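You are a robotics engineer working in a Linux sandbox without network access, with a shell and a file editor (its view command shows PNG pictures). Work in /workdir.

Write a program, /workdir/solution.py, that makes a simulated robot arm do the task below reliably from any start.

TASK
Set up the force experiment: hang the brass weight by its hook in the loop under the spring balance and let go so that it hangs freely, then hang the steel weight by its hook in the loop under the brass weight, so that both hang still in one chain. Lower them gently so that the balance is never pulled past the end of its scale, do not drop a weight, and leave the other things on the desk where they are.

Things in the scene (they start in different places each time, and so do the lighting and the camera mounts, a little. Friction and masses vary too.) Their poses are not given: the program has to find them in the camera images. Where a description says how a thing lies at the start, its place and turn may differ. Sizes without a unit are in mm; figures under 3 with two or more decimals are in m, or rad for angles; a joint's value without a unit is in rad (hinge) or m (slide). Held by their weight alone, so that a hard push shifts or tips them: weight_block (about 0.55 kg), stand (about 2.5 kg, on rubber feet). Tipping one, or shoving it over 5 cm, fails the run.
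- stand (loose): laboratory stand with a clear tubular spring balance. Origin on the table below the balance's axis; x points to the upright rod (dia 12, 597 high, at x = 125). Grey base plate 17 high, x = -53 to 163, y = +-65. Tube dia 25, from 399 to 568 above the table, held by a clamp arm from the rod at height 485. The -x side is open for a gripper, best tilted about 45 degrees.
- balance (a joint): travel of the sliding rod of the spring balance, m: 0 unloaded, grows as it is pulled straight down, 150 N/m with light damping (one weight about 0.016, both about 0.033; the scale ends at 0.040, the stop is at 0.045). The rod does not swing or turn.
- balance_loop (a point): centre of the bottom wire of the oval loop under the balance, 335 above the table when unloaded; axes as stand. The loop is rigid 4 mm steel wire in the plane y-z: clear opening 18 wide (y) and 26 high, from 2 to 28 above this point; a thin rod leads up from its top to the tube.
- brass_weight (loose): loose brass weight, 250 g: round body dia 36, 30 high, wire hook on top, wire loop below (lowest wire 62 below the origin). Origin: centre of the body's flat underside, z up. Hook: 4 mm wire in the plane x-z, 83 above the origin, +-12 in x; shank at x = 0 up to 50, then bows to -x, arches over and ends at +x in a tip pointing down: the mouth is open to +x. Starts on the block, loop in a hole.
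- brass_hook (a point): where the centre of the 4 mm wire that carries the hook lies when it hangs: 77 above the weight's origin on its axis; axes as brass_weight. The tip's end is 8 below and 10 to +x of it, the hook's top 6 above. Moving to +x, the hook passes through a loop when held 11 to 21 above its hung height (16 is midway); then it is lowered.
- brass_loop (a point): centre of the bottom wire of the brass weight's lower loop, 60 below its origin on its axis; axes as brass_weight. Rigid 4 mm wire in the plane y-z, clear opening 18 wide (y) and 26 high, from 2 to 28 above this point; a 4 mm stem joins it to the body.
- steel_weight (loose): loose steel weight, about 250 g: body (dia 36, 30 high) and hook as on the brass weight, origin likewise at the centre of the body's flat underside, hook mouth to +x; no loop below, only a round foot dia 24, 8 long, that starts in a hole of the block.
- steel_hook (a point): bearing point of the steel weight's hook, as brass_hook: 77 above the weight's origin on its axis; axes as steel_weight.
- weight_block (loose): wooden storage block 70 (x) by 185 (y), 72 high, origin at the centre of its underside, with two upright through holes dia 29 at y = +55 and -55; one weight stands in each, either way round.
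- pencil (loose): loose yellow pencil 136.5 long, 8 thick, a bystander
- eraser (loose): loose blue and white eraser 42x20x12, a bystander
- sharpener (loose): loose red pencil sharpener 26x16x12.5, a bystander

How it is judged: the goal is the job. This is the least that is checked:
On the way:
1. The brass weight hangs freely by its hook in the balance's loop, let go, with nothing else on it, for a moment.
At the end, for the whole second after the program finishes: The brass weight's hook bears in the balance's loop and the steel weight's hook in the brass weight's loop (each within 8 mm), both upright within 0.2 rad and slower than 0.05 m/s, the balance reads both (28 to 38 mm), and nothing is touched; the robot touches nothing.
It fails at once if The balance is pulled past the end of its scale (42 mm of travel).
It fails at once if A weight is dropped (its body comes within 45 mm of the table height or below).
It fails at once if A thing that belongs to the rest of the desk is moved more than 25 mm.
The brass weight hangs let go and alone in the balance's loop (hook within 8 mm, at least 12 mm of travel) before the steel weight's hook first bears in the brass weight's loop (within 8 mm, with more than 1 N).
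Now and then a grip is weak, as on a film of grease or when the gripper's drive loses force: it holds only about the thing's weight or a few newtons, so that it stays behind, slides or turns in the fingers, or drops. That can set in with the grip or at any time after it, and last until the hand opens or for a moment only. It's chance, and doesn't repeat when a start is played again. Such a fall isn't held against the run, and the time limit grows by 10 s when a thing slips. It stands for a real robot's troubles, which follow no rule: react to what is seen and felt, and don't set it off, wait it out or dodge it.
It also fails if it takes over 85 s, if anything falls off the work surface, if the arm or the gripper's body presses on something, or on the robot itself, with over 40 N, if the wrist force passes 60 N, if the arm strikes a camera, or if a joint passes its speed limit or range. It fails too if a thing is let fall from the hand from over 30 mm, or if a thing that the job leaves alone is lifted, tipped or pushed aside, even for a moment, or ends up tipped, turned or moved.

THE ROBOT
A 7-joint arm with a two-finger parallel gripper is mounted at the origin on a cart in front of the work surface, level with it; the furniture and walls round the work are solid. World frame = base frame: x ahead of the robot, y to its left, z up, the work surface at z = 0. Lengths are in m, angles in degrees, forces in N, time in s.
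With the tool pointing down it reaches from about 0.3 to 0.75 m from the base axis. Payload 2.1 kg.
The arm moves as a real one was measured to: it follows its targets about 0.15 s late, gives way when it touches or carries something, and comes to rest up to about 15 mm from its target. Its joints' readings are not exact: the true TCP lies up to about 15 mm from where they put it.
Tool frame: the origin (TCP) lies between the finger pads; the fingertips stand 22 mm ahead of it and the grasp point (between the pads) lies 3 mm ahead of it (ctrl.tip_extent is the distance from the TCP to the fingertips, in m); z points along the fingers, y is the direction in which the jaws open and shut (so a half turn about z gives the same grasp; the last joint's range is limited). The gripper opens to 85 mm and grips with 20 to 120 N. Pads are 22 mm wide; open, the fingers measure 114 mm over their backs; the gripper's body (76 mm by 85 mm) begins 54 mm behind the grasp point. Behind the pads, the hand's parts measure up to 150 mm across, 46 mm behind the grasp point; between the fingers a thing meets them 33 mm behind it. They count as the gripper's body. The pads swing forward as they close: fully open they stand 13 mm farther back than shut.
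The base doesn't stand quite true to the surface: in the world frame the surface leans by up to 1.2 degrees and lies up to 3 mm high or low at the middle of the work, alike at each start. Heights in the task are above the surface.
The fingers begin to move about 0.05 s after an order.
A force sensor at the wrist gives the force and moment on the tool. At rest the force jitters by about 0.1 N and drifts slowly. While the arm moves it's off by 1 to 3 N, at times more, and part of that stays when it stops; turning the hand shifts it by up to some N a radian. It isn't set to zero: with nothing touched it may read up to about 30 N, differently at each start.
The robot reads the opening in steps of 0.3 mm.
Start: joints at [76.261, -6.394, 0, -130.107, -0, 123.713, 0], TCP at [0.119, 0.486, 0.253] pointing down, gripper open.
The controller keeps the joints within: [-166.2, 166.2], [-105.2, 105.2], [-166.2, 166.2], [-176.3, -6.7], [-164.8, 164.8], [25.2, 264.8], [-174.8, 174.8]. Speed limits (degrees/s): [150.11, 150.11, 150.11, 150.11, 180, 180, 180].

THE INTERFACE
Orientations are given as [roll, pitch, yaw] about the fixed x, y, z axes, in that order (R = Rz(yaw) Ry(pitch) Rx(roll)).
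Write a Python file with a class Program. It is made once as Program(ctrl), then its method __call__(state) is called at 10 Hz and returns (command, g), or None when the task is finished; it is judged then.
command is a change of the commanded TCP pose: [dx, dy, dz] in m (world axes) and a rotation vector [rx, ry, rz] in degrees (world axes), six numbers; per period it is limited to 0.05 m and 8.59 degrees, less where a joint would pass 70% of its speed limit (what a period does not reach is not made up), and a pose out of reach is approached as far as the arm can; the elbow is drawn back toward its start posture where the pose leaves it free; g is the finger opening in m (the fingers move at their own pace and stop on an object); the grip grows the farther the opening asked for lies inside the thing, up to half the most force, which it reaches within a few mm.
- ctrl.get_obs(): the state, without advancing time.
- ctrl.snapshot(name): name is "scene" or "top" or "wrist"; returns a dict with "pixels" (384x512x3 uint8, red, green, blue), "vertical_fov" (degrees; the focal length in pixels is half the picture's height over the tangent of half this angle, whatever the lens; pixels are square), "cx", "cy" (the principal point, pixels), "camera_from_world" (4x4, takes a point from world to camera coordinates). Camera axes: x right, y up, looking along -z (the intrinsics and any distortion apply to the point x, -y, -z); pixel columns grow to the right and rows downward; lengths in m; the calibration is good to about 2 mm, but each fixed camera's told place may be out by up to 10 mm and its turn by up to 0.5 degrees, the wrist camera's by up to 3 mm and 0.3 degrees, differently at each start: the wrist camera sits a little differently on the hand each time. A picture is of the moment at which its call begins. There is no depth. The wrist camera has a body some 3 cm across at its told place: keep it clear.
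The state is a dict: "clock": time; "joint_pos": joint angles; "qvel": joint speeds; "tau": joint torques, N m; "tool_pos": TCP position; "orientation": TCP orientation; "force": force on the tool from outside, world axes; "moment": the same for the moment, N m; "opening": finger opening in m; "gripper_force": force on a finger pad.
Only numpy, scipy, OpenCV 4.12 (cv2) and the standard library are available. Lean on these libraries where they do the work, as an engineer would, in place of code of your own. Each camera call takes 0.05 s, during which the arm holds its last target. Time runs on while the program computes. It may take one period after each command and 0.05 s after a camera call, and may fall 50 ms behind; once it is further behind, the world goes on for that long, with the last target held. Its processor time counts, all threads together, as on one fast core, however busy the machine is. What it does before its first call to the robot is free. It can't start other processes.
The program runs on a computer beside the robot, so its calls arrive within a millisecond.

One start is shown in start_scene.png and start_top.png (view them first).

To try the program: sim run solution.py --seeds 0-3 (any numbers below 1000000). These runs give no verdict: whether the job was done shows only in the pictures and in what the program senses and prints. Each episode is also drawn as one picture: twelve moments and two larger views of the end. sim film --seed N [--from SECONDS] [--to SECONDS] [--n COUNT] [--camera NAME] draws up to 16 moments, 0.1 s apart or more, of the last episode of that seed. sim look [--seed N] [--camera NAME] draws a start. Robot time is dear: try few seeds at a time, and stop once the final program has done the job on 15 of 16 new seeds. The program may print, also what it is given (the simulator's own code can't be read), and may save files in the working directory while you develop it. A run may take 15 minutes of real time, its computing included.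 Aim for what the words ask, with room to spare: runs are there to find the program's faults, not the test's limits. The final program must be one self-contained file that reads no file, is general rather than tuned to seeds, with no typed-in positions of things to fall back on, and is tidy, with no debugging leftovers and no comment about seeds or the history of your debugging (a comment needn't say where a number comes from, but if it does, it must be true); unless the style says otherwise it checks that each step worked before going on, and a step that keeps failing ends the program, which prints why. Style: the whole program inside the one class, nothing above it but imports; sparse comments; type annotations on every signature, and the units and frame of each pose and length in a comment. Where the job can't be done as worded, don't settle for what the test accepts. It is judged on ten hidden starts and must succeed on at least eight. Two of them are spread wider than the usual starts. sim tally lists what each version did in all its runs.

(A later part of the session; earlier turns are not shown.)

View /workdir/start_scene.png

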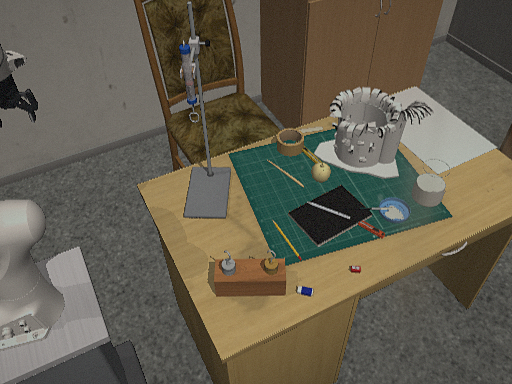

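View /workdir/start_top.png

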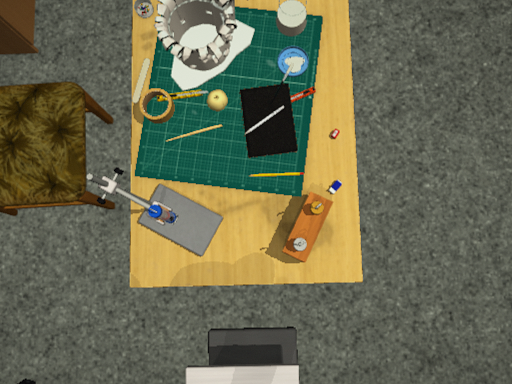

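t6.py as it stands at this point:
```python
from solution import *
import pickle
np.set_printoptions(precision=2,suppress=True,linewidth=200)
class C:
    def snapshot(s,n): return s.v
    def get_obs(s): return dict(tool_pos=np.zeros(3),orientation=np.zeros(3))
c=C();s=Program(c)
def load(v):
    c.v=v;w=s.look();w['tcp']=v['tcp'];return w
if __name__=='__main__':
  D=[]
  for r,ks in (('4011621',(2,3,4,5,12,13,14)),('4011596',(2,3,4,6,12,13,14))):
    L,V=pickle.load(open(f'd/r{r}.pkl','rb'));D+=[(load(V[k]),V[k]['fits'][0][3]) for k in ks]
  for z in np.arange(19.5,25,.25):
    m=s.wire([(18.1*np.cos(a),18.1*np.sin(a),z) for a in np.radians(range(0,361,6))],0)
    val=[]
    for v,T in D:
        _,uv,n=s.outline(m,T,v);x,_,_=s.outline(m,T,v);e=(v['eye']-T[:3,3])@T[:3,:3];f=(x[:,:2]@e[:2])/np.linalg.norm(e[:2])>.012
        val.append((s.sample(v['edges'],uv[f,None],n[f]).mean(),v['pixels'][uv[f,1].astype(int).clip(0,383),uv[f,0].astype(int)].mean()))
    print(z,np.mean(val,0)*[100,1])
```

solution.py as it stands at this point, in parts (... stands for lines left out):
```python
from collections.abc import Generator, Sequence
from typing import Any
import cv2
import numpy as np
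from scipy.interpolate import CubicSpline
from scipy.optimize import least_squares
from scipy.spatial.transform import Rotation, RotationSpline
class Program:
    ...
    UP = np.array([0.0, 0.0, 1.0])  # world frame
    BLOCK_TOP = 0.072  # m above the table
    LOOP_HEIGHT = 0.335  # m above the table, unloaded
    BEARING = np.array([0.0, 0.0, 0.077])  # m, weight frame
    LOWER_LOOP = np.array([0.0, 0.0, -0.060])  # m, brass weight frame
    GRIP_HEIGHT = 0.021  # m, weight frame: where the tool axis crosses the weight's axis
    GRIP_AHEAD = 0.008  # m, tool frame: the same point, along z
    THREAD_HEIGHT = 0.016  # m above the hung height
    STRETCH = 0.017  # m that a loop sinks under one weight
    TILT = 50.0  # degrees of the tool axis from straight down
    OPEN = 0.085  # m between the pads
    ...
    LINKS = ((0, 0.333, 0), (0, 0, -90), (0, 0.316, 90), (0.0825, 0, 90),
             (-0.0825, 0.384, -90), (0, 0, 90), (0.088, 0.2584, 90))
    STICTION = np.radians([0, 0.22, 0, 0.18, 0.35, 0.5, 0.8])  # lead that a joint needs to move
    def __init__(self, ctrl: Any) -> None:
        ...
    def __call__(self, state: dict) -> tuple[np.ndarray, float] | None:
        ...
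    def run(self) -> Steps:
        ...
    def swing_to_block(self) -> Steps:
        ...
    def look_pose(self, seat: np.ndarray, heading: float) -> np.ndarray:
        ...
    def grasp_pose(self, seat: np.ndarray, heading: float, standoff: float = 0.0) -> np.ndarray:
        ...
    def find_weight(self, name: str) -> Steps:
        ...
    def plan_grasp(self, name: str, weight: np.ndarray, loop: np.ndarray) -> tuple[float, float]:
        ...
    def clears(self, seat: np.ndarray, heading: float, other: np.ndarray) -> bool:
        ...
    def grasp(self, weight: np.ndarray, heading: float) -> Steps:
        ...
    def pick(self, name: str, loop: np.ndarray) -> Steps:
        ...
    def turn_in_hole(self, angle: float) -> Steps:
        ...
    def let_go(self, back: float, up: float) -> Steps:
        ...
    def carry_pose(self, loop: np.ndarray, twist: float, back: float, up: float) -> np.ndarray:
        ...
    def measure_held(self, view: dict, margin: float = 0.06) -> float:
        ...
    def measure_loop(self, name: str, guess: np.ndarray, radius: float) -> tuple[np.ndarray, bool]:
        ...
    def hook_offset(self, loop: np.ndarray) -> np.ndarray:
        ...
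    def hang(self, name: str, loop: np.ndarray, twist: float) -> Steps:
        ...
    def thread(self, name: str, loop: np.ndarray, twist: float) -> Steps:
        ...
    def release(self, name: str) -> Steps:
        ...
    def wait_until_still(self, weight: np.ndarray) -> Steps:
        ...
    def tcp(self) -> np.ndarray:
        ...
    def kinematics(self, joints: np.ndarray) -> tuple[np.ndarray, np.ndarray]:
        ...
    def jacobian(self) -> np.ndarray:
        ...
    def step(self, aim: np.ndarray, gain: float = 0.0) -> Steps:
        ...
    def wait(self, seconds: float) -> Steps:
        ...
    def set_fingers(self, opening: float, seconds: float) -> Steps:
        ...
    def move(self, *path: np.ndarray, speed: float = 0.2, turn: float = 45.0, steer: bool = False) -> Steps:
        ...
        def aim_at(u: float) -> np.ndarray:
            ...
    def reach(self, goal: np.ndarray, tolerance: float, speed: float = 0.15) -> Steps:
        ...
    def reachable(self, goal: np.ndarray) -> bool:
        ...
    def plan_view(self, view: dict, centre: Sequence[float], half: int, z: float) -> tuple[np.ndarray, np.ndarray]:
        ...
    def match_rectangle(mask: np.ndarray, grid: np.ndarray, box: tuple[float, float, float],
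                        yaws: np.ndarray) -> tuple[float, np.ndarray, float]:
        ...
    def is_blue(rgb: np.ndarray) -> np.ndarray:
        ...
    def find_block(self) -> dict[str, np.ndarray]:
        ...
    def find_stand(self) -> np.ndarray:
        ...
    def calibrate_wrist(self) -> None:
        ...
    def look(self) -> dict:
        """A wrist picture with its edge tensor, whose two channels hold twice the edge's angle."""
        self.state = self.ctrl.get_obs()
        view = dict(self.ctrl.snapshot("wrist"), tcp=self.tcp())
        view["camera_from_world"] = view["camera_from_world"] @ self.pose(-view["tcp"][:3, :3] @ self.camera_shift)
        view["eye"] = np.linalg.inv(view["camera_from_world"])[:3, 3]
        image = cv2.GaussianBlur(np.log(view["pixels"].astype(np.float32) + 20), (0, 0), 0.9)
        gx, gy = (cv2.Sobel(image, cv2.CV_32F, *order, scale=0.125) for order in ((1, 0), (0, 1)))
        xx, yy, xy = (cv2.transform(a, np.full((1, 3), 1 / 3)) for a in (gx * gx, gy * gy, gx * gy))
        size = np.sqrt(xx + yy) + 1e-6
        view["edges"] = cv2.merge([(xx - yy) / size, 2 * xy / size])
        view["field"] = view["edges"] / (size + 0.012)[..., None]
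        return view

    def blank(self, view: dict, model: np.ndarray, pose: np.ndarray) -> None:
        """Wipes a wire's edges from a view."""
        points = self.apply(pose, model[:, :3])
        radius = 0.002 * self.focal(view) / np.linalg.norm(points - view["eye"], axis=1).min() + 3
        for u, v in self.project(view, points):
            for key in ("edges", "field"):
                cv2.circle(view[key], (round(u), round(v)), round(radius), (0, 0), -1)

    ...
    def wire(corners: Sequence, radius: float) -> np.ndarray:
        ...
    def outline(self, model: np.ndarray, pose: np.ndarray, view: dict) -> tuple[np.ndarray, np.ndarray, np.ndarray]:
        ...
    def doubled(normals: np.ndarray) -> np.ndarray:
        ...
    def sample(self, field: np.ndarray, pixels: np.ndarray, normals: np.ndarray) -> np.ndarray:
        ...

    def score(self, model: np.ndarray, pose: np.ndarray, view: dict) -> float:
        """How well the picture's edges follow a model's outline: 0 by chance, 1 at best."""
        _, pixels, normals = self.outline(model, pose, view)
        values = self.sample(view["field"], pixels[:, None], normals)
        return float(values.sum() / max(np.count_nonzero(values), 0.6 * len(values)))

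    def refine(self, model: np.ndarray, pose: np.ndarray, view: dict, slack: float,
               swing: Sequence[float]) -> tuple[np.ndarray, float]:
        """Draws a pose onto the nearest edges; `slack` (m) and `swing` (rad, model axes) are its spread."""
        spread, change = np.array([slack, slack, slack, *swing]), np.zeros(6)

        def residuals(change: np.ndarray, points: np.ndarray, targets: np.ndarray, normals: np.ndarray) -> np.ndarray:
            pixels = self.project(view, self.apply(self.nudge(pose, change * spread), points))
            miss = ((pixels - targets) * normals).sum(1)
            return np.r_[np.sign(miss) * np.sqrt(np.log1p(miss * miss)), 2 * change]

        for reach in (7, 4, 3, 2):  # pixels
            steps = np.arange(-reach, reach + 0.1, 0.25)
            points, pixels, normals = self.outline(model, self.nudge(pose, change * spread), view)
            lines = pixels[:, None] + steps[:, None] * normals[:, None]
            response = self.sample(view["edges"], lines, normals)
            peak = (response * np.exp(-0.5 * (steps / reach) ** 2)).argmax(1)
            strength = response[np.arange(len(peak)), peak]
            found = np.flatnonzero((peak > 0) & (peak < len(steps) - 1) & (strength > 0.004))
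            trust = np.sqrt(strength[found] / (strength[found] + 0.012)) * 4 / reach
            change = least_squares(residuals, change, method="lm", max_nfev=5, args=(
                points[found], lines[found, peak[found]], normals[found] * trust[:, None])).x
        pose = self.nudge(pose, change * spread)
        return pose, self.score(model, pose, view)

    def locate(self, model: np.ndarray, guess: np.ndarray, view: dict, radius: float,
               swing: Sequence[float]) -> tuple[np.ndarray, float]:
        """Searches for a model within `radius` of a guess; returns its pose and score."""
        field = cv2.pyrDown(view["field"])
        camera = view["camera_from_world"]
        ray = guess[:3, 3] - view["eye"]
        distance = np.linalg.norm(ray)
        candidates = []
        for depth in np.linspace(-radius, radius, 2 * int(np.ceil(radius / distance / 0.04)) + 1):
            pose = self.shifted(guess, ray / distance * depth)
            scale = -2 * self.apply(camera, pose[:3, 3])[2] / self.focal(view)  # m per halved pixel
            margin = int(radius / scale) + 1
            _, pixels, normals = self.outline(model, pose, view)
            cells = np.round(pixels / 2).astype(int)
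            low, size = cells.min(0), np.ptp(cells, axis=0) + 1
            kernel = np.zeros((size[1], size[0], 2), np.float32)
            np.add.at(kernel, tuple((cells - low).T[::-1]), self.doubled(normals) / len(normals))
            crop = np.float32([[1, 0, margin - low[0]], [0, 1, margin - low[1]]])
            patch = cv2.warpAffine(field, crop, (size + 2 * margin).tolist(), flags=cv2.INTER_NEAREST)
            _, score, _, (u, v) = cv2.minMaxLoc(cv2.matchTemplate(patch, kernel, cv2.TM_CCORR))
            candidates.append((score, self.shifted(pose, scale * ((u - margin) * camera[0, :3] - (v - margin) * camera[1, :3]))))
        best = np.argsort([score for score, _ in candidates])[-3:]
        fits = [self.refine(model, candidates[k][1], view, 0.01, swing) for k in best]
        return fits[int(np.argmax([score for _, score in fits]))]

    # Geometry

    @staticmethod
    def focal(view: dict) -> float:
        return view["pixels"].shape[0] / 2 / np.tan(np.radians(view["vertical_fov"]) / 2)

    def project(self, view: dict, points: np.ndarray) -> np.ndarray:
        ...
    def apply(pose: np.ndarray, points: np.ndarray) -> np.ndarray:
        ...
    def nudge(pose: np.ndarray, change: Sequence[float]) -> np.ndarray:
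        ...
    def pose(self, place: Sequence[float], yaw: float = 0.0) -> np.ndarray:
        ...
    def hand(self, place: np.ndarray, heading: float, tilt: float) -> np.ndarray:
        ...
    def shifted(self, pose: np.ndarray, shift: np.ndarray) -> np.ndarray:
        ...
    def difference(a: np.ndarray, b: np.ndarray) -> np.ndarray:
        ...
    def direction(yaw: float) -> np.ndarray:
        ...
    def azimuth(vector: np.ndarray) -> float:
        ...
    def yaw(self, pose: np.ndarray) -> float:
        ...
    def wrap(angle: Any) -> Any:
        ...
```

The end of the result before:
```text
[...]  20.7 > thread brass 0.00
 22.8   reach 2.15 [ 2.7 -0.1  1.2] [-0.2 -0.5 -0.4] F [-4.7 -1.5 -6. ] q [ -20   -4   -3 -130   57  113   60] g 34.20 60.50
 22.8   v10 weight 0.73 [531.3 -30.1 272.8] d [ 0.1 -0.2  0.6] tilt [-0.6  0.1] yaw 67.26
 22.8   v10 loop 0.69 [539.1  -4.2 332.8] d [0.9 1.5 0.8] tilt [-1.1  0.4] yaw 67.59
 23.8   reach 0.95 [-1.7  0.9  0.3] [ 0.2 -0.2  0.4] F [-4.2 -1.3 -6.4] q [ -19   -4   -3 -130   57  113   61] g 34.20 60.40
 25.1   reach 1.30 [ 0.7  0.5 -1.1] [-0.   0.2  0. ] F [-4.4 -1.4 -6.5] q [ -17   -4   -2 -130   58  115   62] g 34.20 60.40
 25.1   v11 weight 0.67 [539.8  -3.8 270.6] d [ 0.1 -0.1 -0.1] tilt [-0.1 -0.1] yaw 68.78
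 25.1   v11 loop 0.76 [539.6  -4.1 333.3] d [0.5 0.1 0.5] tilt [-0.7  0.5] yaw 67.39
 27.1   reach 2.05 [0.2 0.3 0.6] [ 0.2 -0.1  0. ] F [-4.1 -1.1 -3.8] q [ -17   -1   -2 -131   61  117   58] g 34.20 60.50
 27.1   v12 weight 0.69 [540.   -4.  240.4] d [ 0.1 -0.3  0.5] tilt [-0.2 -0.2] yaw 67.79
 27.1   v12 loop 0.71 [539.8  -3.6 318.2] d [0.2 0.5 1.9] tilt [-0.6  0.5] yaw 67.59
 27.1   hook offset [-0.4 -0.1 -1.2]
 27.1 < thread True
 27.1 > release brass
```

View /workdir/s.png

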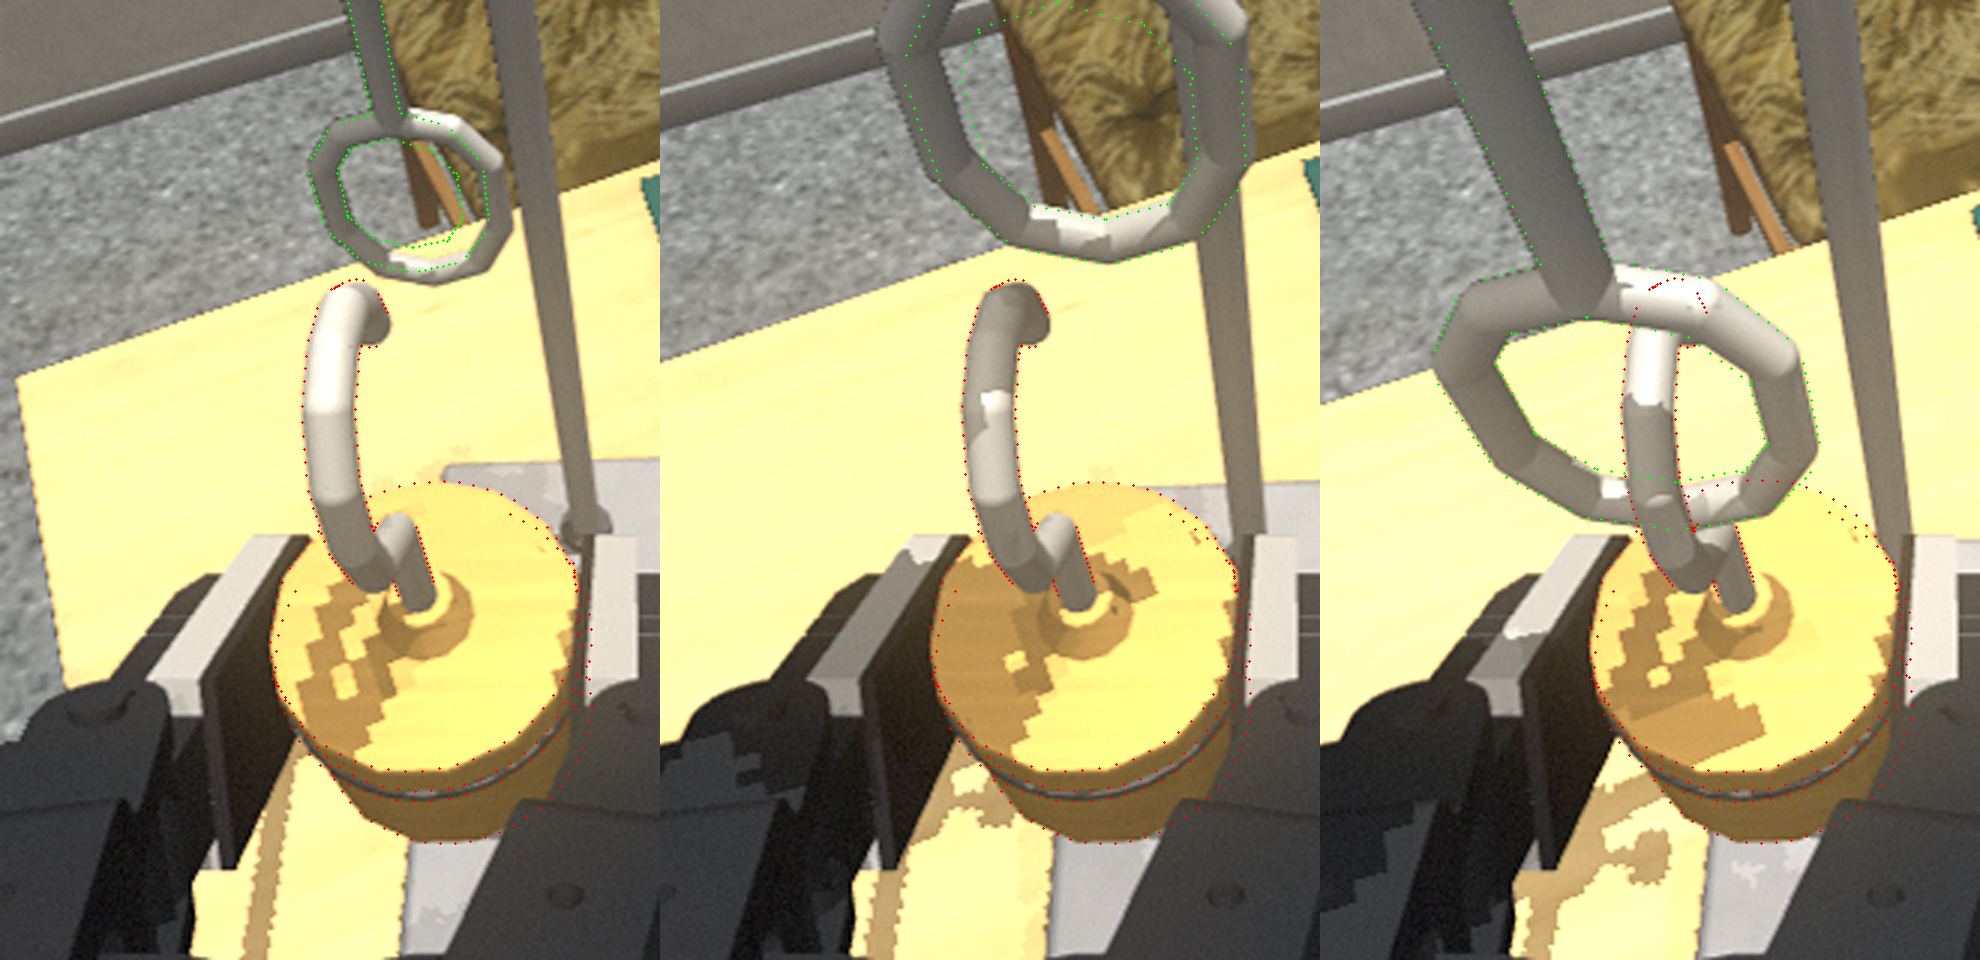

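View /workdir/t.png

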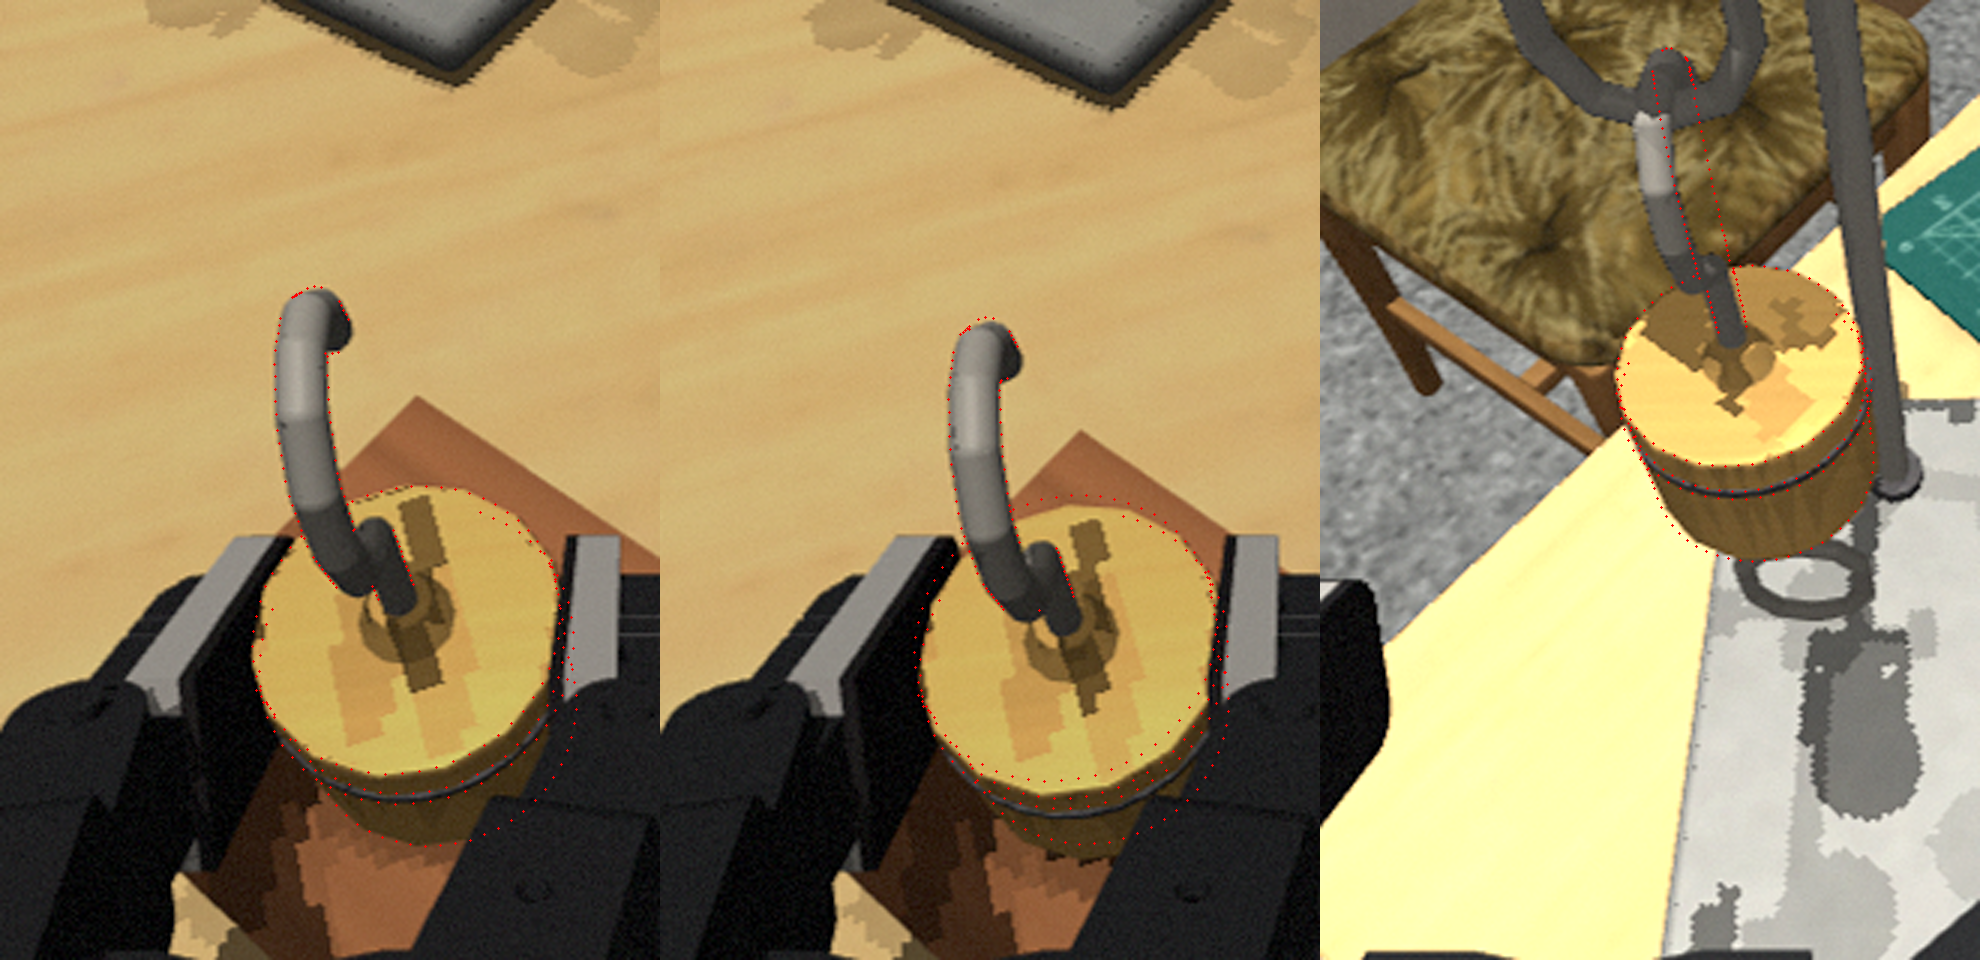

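```bash
cd /workdir; cat > bench.py <<'E'
import sys,glob,time,pickle,os
os.environ['OMP_NUM_THREADS']='1';os.environ['OPENBLAS_NUM_THREADS']='1'
from t6 import *
cv2.setNumThreads(1)
from multiprocessing import Pool
def job(f):
    L,V=pickle.load(open(f,'rb'));rng=np.random.default_rng(1);out=[]
    loops=[(k,F[3],F[2]) for k,v in enumerate(V) for F in v['fits'] if F[1]=='loop']
    for k,T,sc in loops:
        nxt=[(j,U) for j,U,_ in loops if j>=k and abs(U[2,3]-T[2,3])<.04]
        last=k==nxt[-1][0]
        ref=T if last else nxt[-2][1]
        v=load(V[k]);s.blank(v,s.hook,v['tcp']@V[min(k+1,len(V)-1)]['held'])
        truth,ts=s.refine(s.loop,ref,v,.002,(.02,.02,.05))
        far=np.linalg.norm(v['eye']-truth[:3,3])>.15;rad=.03 if far else .008
        for i in range(5 if far else 2):
            g=s.pose(truth[:3,3]+rng.uniform(-1,1,3)*rad*(.65,.65,.4),s.yaw(truth)+rng.uniform(-6,6))
            t=time.process_time();U,sc=s.locate(s.loop,g,v,rad,(.03,.03,.15));t=time.process_time()-t
            out.append(('far' if far else 'near',f,k,np.linalg.norm(U[:3,3]-truth[:3,3])*1000,sc,ts,t))
    for k,v in enumerate(V[:-6]):
        F=[x for x in v['fits'] if x[1]=='weight']
        if not F or F[-1][2]<.64: continue
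        w=load(v);truth,ts=s.refine(s.weight,F[-1][3],w,.002,(.02,.02,.05));body=v['fits'][0][1]=='body'
        g=s.nudge(truth,[*rng.uniform(-1,1,3)*(.02 if body else .007),*(rng.uniform(-1,1,3)*((0,0,0) if body else (.03,.06,.15)))])
        t=time.process_time();U,sc=s.locate(s.body,g,w,.03,(.005,.005,1e-6)) if body else s.locate(s.weight,g,w,.012,(.05,.05,.2));t=time.process_time()-t
        P=np.array([[0,0,.02]] if body else [[0,0,0],[0,0,.077],[.02,0,.07]])
        out.append(('body' if body else 'weight',f,k,np.linalg.norm(s.apply(U,P)-s.apply(truth,P),axis=1).max()*1000,sc,s.score(s.body,truth,w) if body else ts,t))
    return out
if __name__=='__main__':
    R=sum(Pool(4).map(job,sorted(glob.glob('d/r*.pkl'))[:int(sys.argv[1]) if sys.argv[1:] else 99]),[])
    for n in ('far','near','body','weight'):
        A=np.array([r[3:] for r in R if r[0]==n]);bad=A[:,0]>3
        print(n,len(A),'bad',bad.sum(),'err50/90',np.percentile(A[:,0],[50,90]),'good score min/5/50',np.percentile(A[~bad,1],[0,5,50]),'t',A[:,3].mean().round(3))
        for r in [r for r in R if r[0]==n and r[3]>3][:8]: print('    ',r[1],r[2],np.array(r[3:6]))
E
time python3 bench.py
```

```text
far 120 bad 57 err50/90 [2.07 5.31] good score min/5/50 [0.58 0.59 0.7 ] t 0.054
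     d/r3806484.pkl 6 [5.01 0.64 0.4 ]
     d/r3806484.pkl 6 [5.15 0.64 0.4 ]
     d/r3806484.pkl 6 [5.33 0.64 0.4 ]
     d/r3806484.pkl 6 [5.31 0.64 0.4 ]
     d/r3806484.pkl 6 [5.2  0.64 0.4 ]
     d/r4011596.pkl 6 [4.58 0.68 0.3 ]
     d/r4011596.pkl 6 [4.51 0.68 0.3 ]
     d/r4011596.pkl 6 [4.47 0.68 0.3 ]
near 142 bad 1 err50/90 [0.07 0.21] good score min/5/50 [0.48 0.57 0.75] t 0.044
     d/r4011621.pkl 9 [4.09 0.35 0.54]
body 25 bad 1 err50/90 [0.64 1.29] good score min/5/50 [0.68 0.69 0.74] t 0.05
     d/r4011827.pkl 1 [4.39 0.51 0.7 ]
weight 202 bad 9 err50/90 [0.15 0.67] good score min/5/50 [0.59 0.66 0.73] t 0.05
     d/r4011621.pkl 8 [6.09 0.69 0.64]
     d/r4011621.pkl 9 [5.47 0.61 0.64]
     d/r4190667.pkl 14 [3.79 0.55 0.71]
     d/r4190667.pkl 15 [4.25 0.65 0.71]
     d/r4191013.pkl 4 [3.72 0.65 0.76]
     d/r4239279.pkl 14 [4.62 0.56 0.75]
     d/r4241307.pkl 6 [4.66 0.62 0.73]
     d/r4241307.pkl 20 [5.34 0.62 0.68]

real	0m9.492s
user	0m30.730s
sys	0m0.595s
```

```bash
cd /workdir; sed -i 's/truth,ts=s.refine(s.loop,ref,v,.002,(.02,.02,.05))/truth,ts=s.locate(s.loop,ref,v,.005,(.02,.02,.05))/' bench.py; python3 bench.py; cp solution.py v1.py; python3 - <<'E'
exec(open('ed.py').read())
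between('''        values = self.sample(view["field"], pixels[:, None]''','    def refine(','''        across = self.sample(view["edges"], pixels[:, None] + np.arange(-4, 5)[:, None] * normals[:, None], normals)
        crest = across[:, 4].clip(0) / across.max(1).clip(1e-6)
        values = self.sample(view["field"], pixels[:, None], normals)[:, 0] * crest
        return float(values.sum() / max(np.count_nonzero(across[:, 4]), 0.6 * len(values)))

''')
save()
E
python3 bench.py
```

```text
far 120 bad 8 err50/90 [0.32 1.17] good score min/5/50 [0.54 0.56 0.68] t 0.055
     d/r4192056.pkl 21 [18.02  0.5   0.73]
     d/r4239279.pkl 6 [16.7   0.52  0.52]
     d/r4239279.pkl 6 [15.93  0.52  0.52]
     d/r4239279.pkl 6 [15.24  0.52  0.52]
     d/r4239279.pkl 6 [16.39  0.53  0.52]
     d/r4239279.pkl 6 [15.7   0.53  0.52]
     d/r4241307.pkl 9 [34.63  0.42  0.65]
     d/r4243884.pkl 6 [7.93 0.43 0.56]
near 142 bad 1 err50/90 [0.07 0.3 ] good score min/5/50 [0.45 0.56 0.75] t 0.045
     d/r4011621.pkl 9 [4.37 0.36 0.54]
body 25 bad 1 err50/90 [0.64 1.29] good score min/5/50 [0.68 0.69 0.74] t 0.051
     d/r4011827.pkl 1 [4.39 0.51 0.7 ]
weight 202 bad 9 err50/90 [0.15 0.67] good score min/5/50 [0.59 0.66 0.73] t 0.05
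     d/r4011621.pkl 8 [6.09 0.69 0.64]
     d/r4011621.pkl 9 [5.47 0.61 0.64]
     d/r4190667.pkl 14 [3.79 0.55 0.71]
     d/r4190667.pkl 15 [4.25 0.65 0.71]
     d/r4191013.pkl 4 [3.72 0.65 0.76]
     d/r4239279.pkl 14 [4.62 0.56 0.75]
     d/r4241307.pkl 6 [4.66 0.62 0.73]
     d/r4241307.pkl 20 [5.34 0.62 0.68]
far 120 bad 5 err50/90 [0.28 1.08] good score min/5/50 [0.44 0.47 0.62] t 0.055
     d/r4192056.pkl 21 [18.02  0.42  0.72]
     d/r4239279.pkl 6 [16.7   0.41  0.46]
     d/r4239279.pkl 6 [15.7   0.42  0.46]
     d/r4241307.pkl 9 [28.88  0.36  0.62]
     d/r4243884.pkl 6 [8.01 0.34 0.53]
near 142 bad 1 err50/90 [0.07 0.3 ] good score min/5/50 [0.45 0.52 0.69] t 0.046
     d/r4011621.pkl 9 [4.37 0.3  0.48]
body 25 bad 1 err50/90 [0.64 1.25] good score min/5/50 [0.54 0.58 0.62] t 0.052
     d/r4011827.pkl 1 [3.8  0.38 0.57]
weight 202 bad 9 err50/90 [0.13 0.48] good score min/5/50 [0.43 0.57 0.64] t 0.052
     d/r4011621.pkl 8 [6.09 0.52 0.51]
     d/r4011621.pkl 9 [5.47 0.47 0.52]
     d/r4190667.pkl 14 [3.79 0.42 0.62]
     d/r4190667.pkl 15 [3.86 0.5  0.63]
     d/r4191013.pkl 4 [3.72 0.52 0.66]
     d/r4239279.pkl 14 [3.44 0.46 0.66]
     d/r4241307.pkl 6 [3.11 0.48 0.64]
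     d/r4241307.pkl 20 [5.34 0.48 0.58]
```

```bash
cd /workdir; python3 - <<'E'
exec(open('ed.py').read())
R('''        view["field"] = view["edges"] / (size + 0.012)[..., None]
''','''        view["field"] = view["edges"] / (size + 0.012)[..., None]
        view["crests"] = view["field"] * (size / cv2.dilate(size, np.ones((5, 5))))[..., None] ** 2
''')
R('for key in ("edges", "field")','for key in ("edges", "field", "crests")')
R('cv2.pyrDown(view["field"])','cv2.pyrDown(view["crests"])')
R("distance / 0.04","distance / 0.03")
save()
E
python3 bench.py;python3 - <<'E'
exec(open('/workdir/ed.py').read())
between("        best = np.argsort([score","    # Geometry",'''        best = np.argsort([score for score, _ in candidates])[-4:]
        pose, score = self.best([self.refine(model, candidates[k][1], view, 0.01, swing) for k in best])
        # Depth, pitch and yaw show least in one picture, so the fit is restarted along each.
        starts = [self.shifted(pose, side * 0.02 * ray) for side in (1, -1)]
        starts += [self.nudge(pose, side * np.eye(6)[3 + axis] * swing[axis])
                   for axis in (1, 2) for side in (1, -1) if swing[axis] >= 0.05]
        return self.best([(pose, score)] + [self.refine(model, start, view, 0.01, swing) for start in starts])

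    @staticmethod
    def best(fits: list[tuple[np.ndarray, float]]) -> tuple[np.ndarray, float]:
        return fits[int(np.argmax([score for _, score in fits]))]

''')
save()
E
python3 bench.py
```

```text
far 120 bad 11 err50/90 [0.22 1.2 ] good score min/5/50 [0.45 0.47 0.62] t 0.058
     d/r3806484.pkl 17 [21.91  0.42  0.85]
     d/r4011596.pkl 16 [31.59  0.47  0.62]
     d/r4011827.pkl 6 [21.35  0.43  0.58]
     d/r4190667.pkl 6 [5.42 0.44 0.56]
     d/r4192056.pkl 21 [19.5   0.42  0.72]
     d/r4239279.pkl 6 [15.03  0.41  0.46]
     d/r4241307.pkl 9 [28.59  0.37  0.62]
     d/r4243884.pkl 6 [6.79 0.38 0.53]
near 142 bad 3 err50/90 [0.07 0.33] good score min/5/50 [0.47 0.52 0.7 ] t 0.047
     d/r4011621.pkl 9 [3.84 0.37 0.47]
     d/r4191013.pkl 9 [5.07 0.45 0.59]
     d/r4239279.pkl 9 [5.74 0.36 0.58]
body 25 bad 1 err50/90 [0.67 1.29] good score min/5/50 [0.54 0.58 0.62] t 0.054
     d/r4011827.pkl 1 [4.4  0.38 0.57]
weight 202 bad 9 err50/90 [0.12 0.5 ] good score min/5/50 [0.45 0.57 0.64] t 0.054
     d/r3806484.pkl 16 [3.05 0.48 0.61]
     d/r4011621.pkl 8 [6.32 0.53 0.51]
     d/r4011621.pkl 9 [7.16 0.51 0.52]
     d/r4190667.pkl 14 [4.05 0.44 0.62]
     d/r4192056.pkl 14 [3.25 0.42 0.55]
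     d/r4239279.pkl 14 [5.57 0.48 0.66]
     d/r4241307.pkl 9 [3.7  0.42 0.63]
     d/r4243884.pkl 14 [3.63 0.45 0.64]
far 120 bad 6 err50/90 [0.16 0.92] good score min/5/50 [0.41 0.47 0.62] t 0.121
     d/r3806484.pkl 17 [21.91  0.42  0.85]
     d/r4011827.pkl 6 [21.61  0.45  0.58]
     d/r4192056.pkl 21 [21.34  0.44  0.72]
     d/r4239279.pkl 6 [12.8   0.46  0.46]
     d/r4241307.pkl 9 [40.13  0.42  0.62]
     d/r4256858.pkl 16 [29.09  0.41  0.71]
near 142 bad 2 err50/90 [0.07 0.2 ] good score min/5/50 [0.42 0.52 0.7 ] t 0.11
     d/r4239279.pkl 9 [4.93 0.36 0.58]
     d/r4243884.pkl 9 [13.96  0.36  0.54]
body 25 bad 0 err50/90 [0.62 1.22] good score min/5/50 [0.53 0.55 0.62] t 0.091
weight 202 bad 5 err50/90 [0.09 0.41] good score min/5/50 [0.43 0.58 0.64] t 0.153
     d/r4011621.pkl 8 [7.4  0.54 0.51]
     d/r4011621.pkl 9 [7.97 0.57 0.52]
     d/r4192056.pkl 14 [3.6  0.44 0.55]
     d/r4239279.pkl 14 [5.63 0.48 0.66]
     d/r4243884.pkl 14 [3.48 0.46 0.64]
```

```bash
cd /workdir; python3 - <<'E'
exec(open('/workdir/ed.py').read())
between("    def locate(","        # Depth, pitch and yaw",'''    def slide(self, model: np.ndarray, pose: np.ndarray, view: dict, radius: float) -> tuple[np.ndarray, float]:
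        """Slides a model's outline across the halved picture by up to `radius`; returns the best match."""
        camera = view["camera_from_world"]
        scale = -2 * self.apply(camera, pose[:3, 3])[2] / self.focal(view)  # m per halved pixel
        margin = int(radius / scale) + 1
        _, pixels, normals = self.outline(model, pose, view)
        cells = np.round(pixels / 2).astype(int)
        low, size = cells.min(0), np.ptp(cells, axis=0) + 1
        kernel = np.zeros((size[1], size[0], 2), np.float32)
        np.add.at(kernel, tuple((cells - low).T[::-1]), self.doubled(normals) / len(normals))
        crop = np.float32([[1, 0, margin - low[0]], [0, 1, margin - low[1]]])
        patch = cv2.warpAffine(cv2.pyrDown(view["crests"]), crop, (size + 2 * margin).tolist(), flags=cv2.INTER_NEAREST)
        _, score, _, (u, v) = cv2.minMaxLoc(cv2.matchTemplate(patch, kernel, cv2.TM_CCORR))
        return self.shifted(pose, scale * ((u - margin) * camera[0, :3] - (v - margin) * camera[1, :3])), score

    def locate(self, model: np.ndarray, guess: np.ndarray, view: dict, radius: float,
               swing: Sequence[float]) -> tuple[np.ndarray, float]:
        """Searches for a model within about `radius` of a guess; returns its pose and score."""
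        ray = guess[:3, 3] - view["eye"]
        steps = 2 * int(np.ceil(radius / np.linalg.norm(ray) / 0.03)) + 1
        spots = [guess]
        if radius > 0.015:
            spots = [self.shifted(guess, radius * 0.6 * np.array([u, v, 0]) @ view["camera_from_world"][:3, :3])
                     for u in (-1, 0, 1) for v in (-1, 0, 1)]
        matches = []
        for spot in spots:
            along = spot[:3, 3] - view["eye"]
            matches += [self.slide(model, self.shifted(spot, depth * along / np.linalg.norm(along)), view,
                                   radius if len(spots) == 1 else 0.35 * radius)
                        for depth in np.linspace(-radius, radius, steps)]
        leading = np.argsort([score for _, score in matches])[-4:]
        pose, score = self.best([self.refine(model, matches[k][0], view, 0.01, swing) for k in leading])
''')
save()
E
python3 bench.py; sed -i 's/cv2.pyrDown(view\["crests"\])/cv2.pyrDown(view["field"])/' solution.py; python3 bench.py
```

```text
far 120 bad 2 err50/90 [0.16 0.68] good score min/5/50 [0.46 0.47 0.63] t 0.25
     d/r4256858.pkl 6 [23.59  0.52  0.62]
     d/r4256858.pkl 6 [13.73  0.56  0.62]
near 142 bad 2 err50/90 [0.07 0.2 ] good score min/5/50 [0.42 0.52 0.7 ] t 0.111
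     d/r4239279.pkl 9 [4.93 0.36 0.58]
     d/r4243884.pkl 9 [13.96  0.36  0.54]
body 25 bad 0 err50/90 [0.67 1.21] good score min/5/50 [0.54 0.58 0.62] t 0.194
weight 202 bad 5 err50/90 [0.09 0.41] good score min/5/50 [0.43 0.58 0.64] t 0.157
     d/r4011621.pkl 8 [7.4  0.54 0.51]
     d/r4011621.pkl 9 [7.97 0.57 0.52]
     d/r4192056.pkl 14 [3.6  0.44 0.55]
     d/r4239279.pkl 14 [5.63 0.48 0.66]
     d/r4243884.pkl 14 [3.48 0.46 0.64]
far 120 bad 0 err50/90 [0.17 0.67] good score min/5/50 [0.46 0.47 0.62] t 0.242
near 142 bad 1 err50/90 [0.06 0.19] good score min/5/50 [0.42 0.53 0.69] t 0.108
     d/r4239279.pkl 9 [4.93 0.36 0.58]
body 25 bad 0 err50/90 [0.67 1.19] good score min/5/50 [0.54 0.58 0.62] t 0.19
weight 202 bad 5 err50/90 [0.1  0.42] good score min/5/50 [0.44 0.58 0.64] t 0.151
     d/r4011621.pkl 8 [7.45 0.54 0.51]
     d/r4011621.pkl 9 [6.28 0.62 0.52]
     d/r4190667.pkl 14 [3.92 0.44 0.62]
     d/r4239279.pkl 14 [3.11 0.48 0.66]
     d/r4243884.pkl 14 [3.48 0.46 0.64]
```

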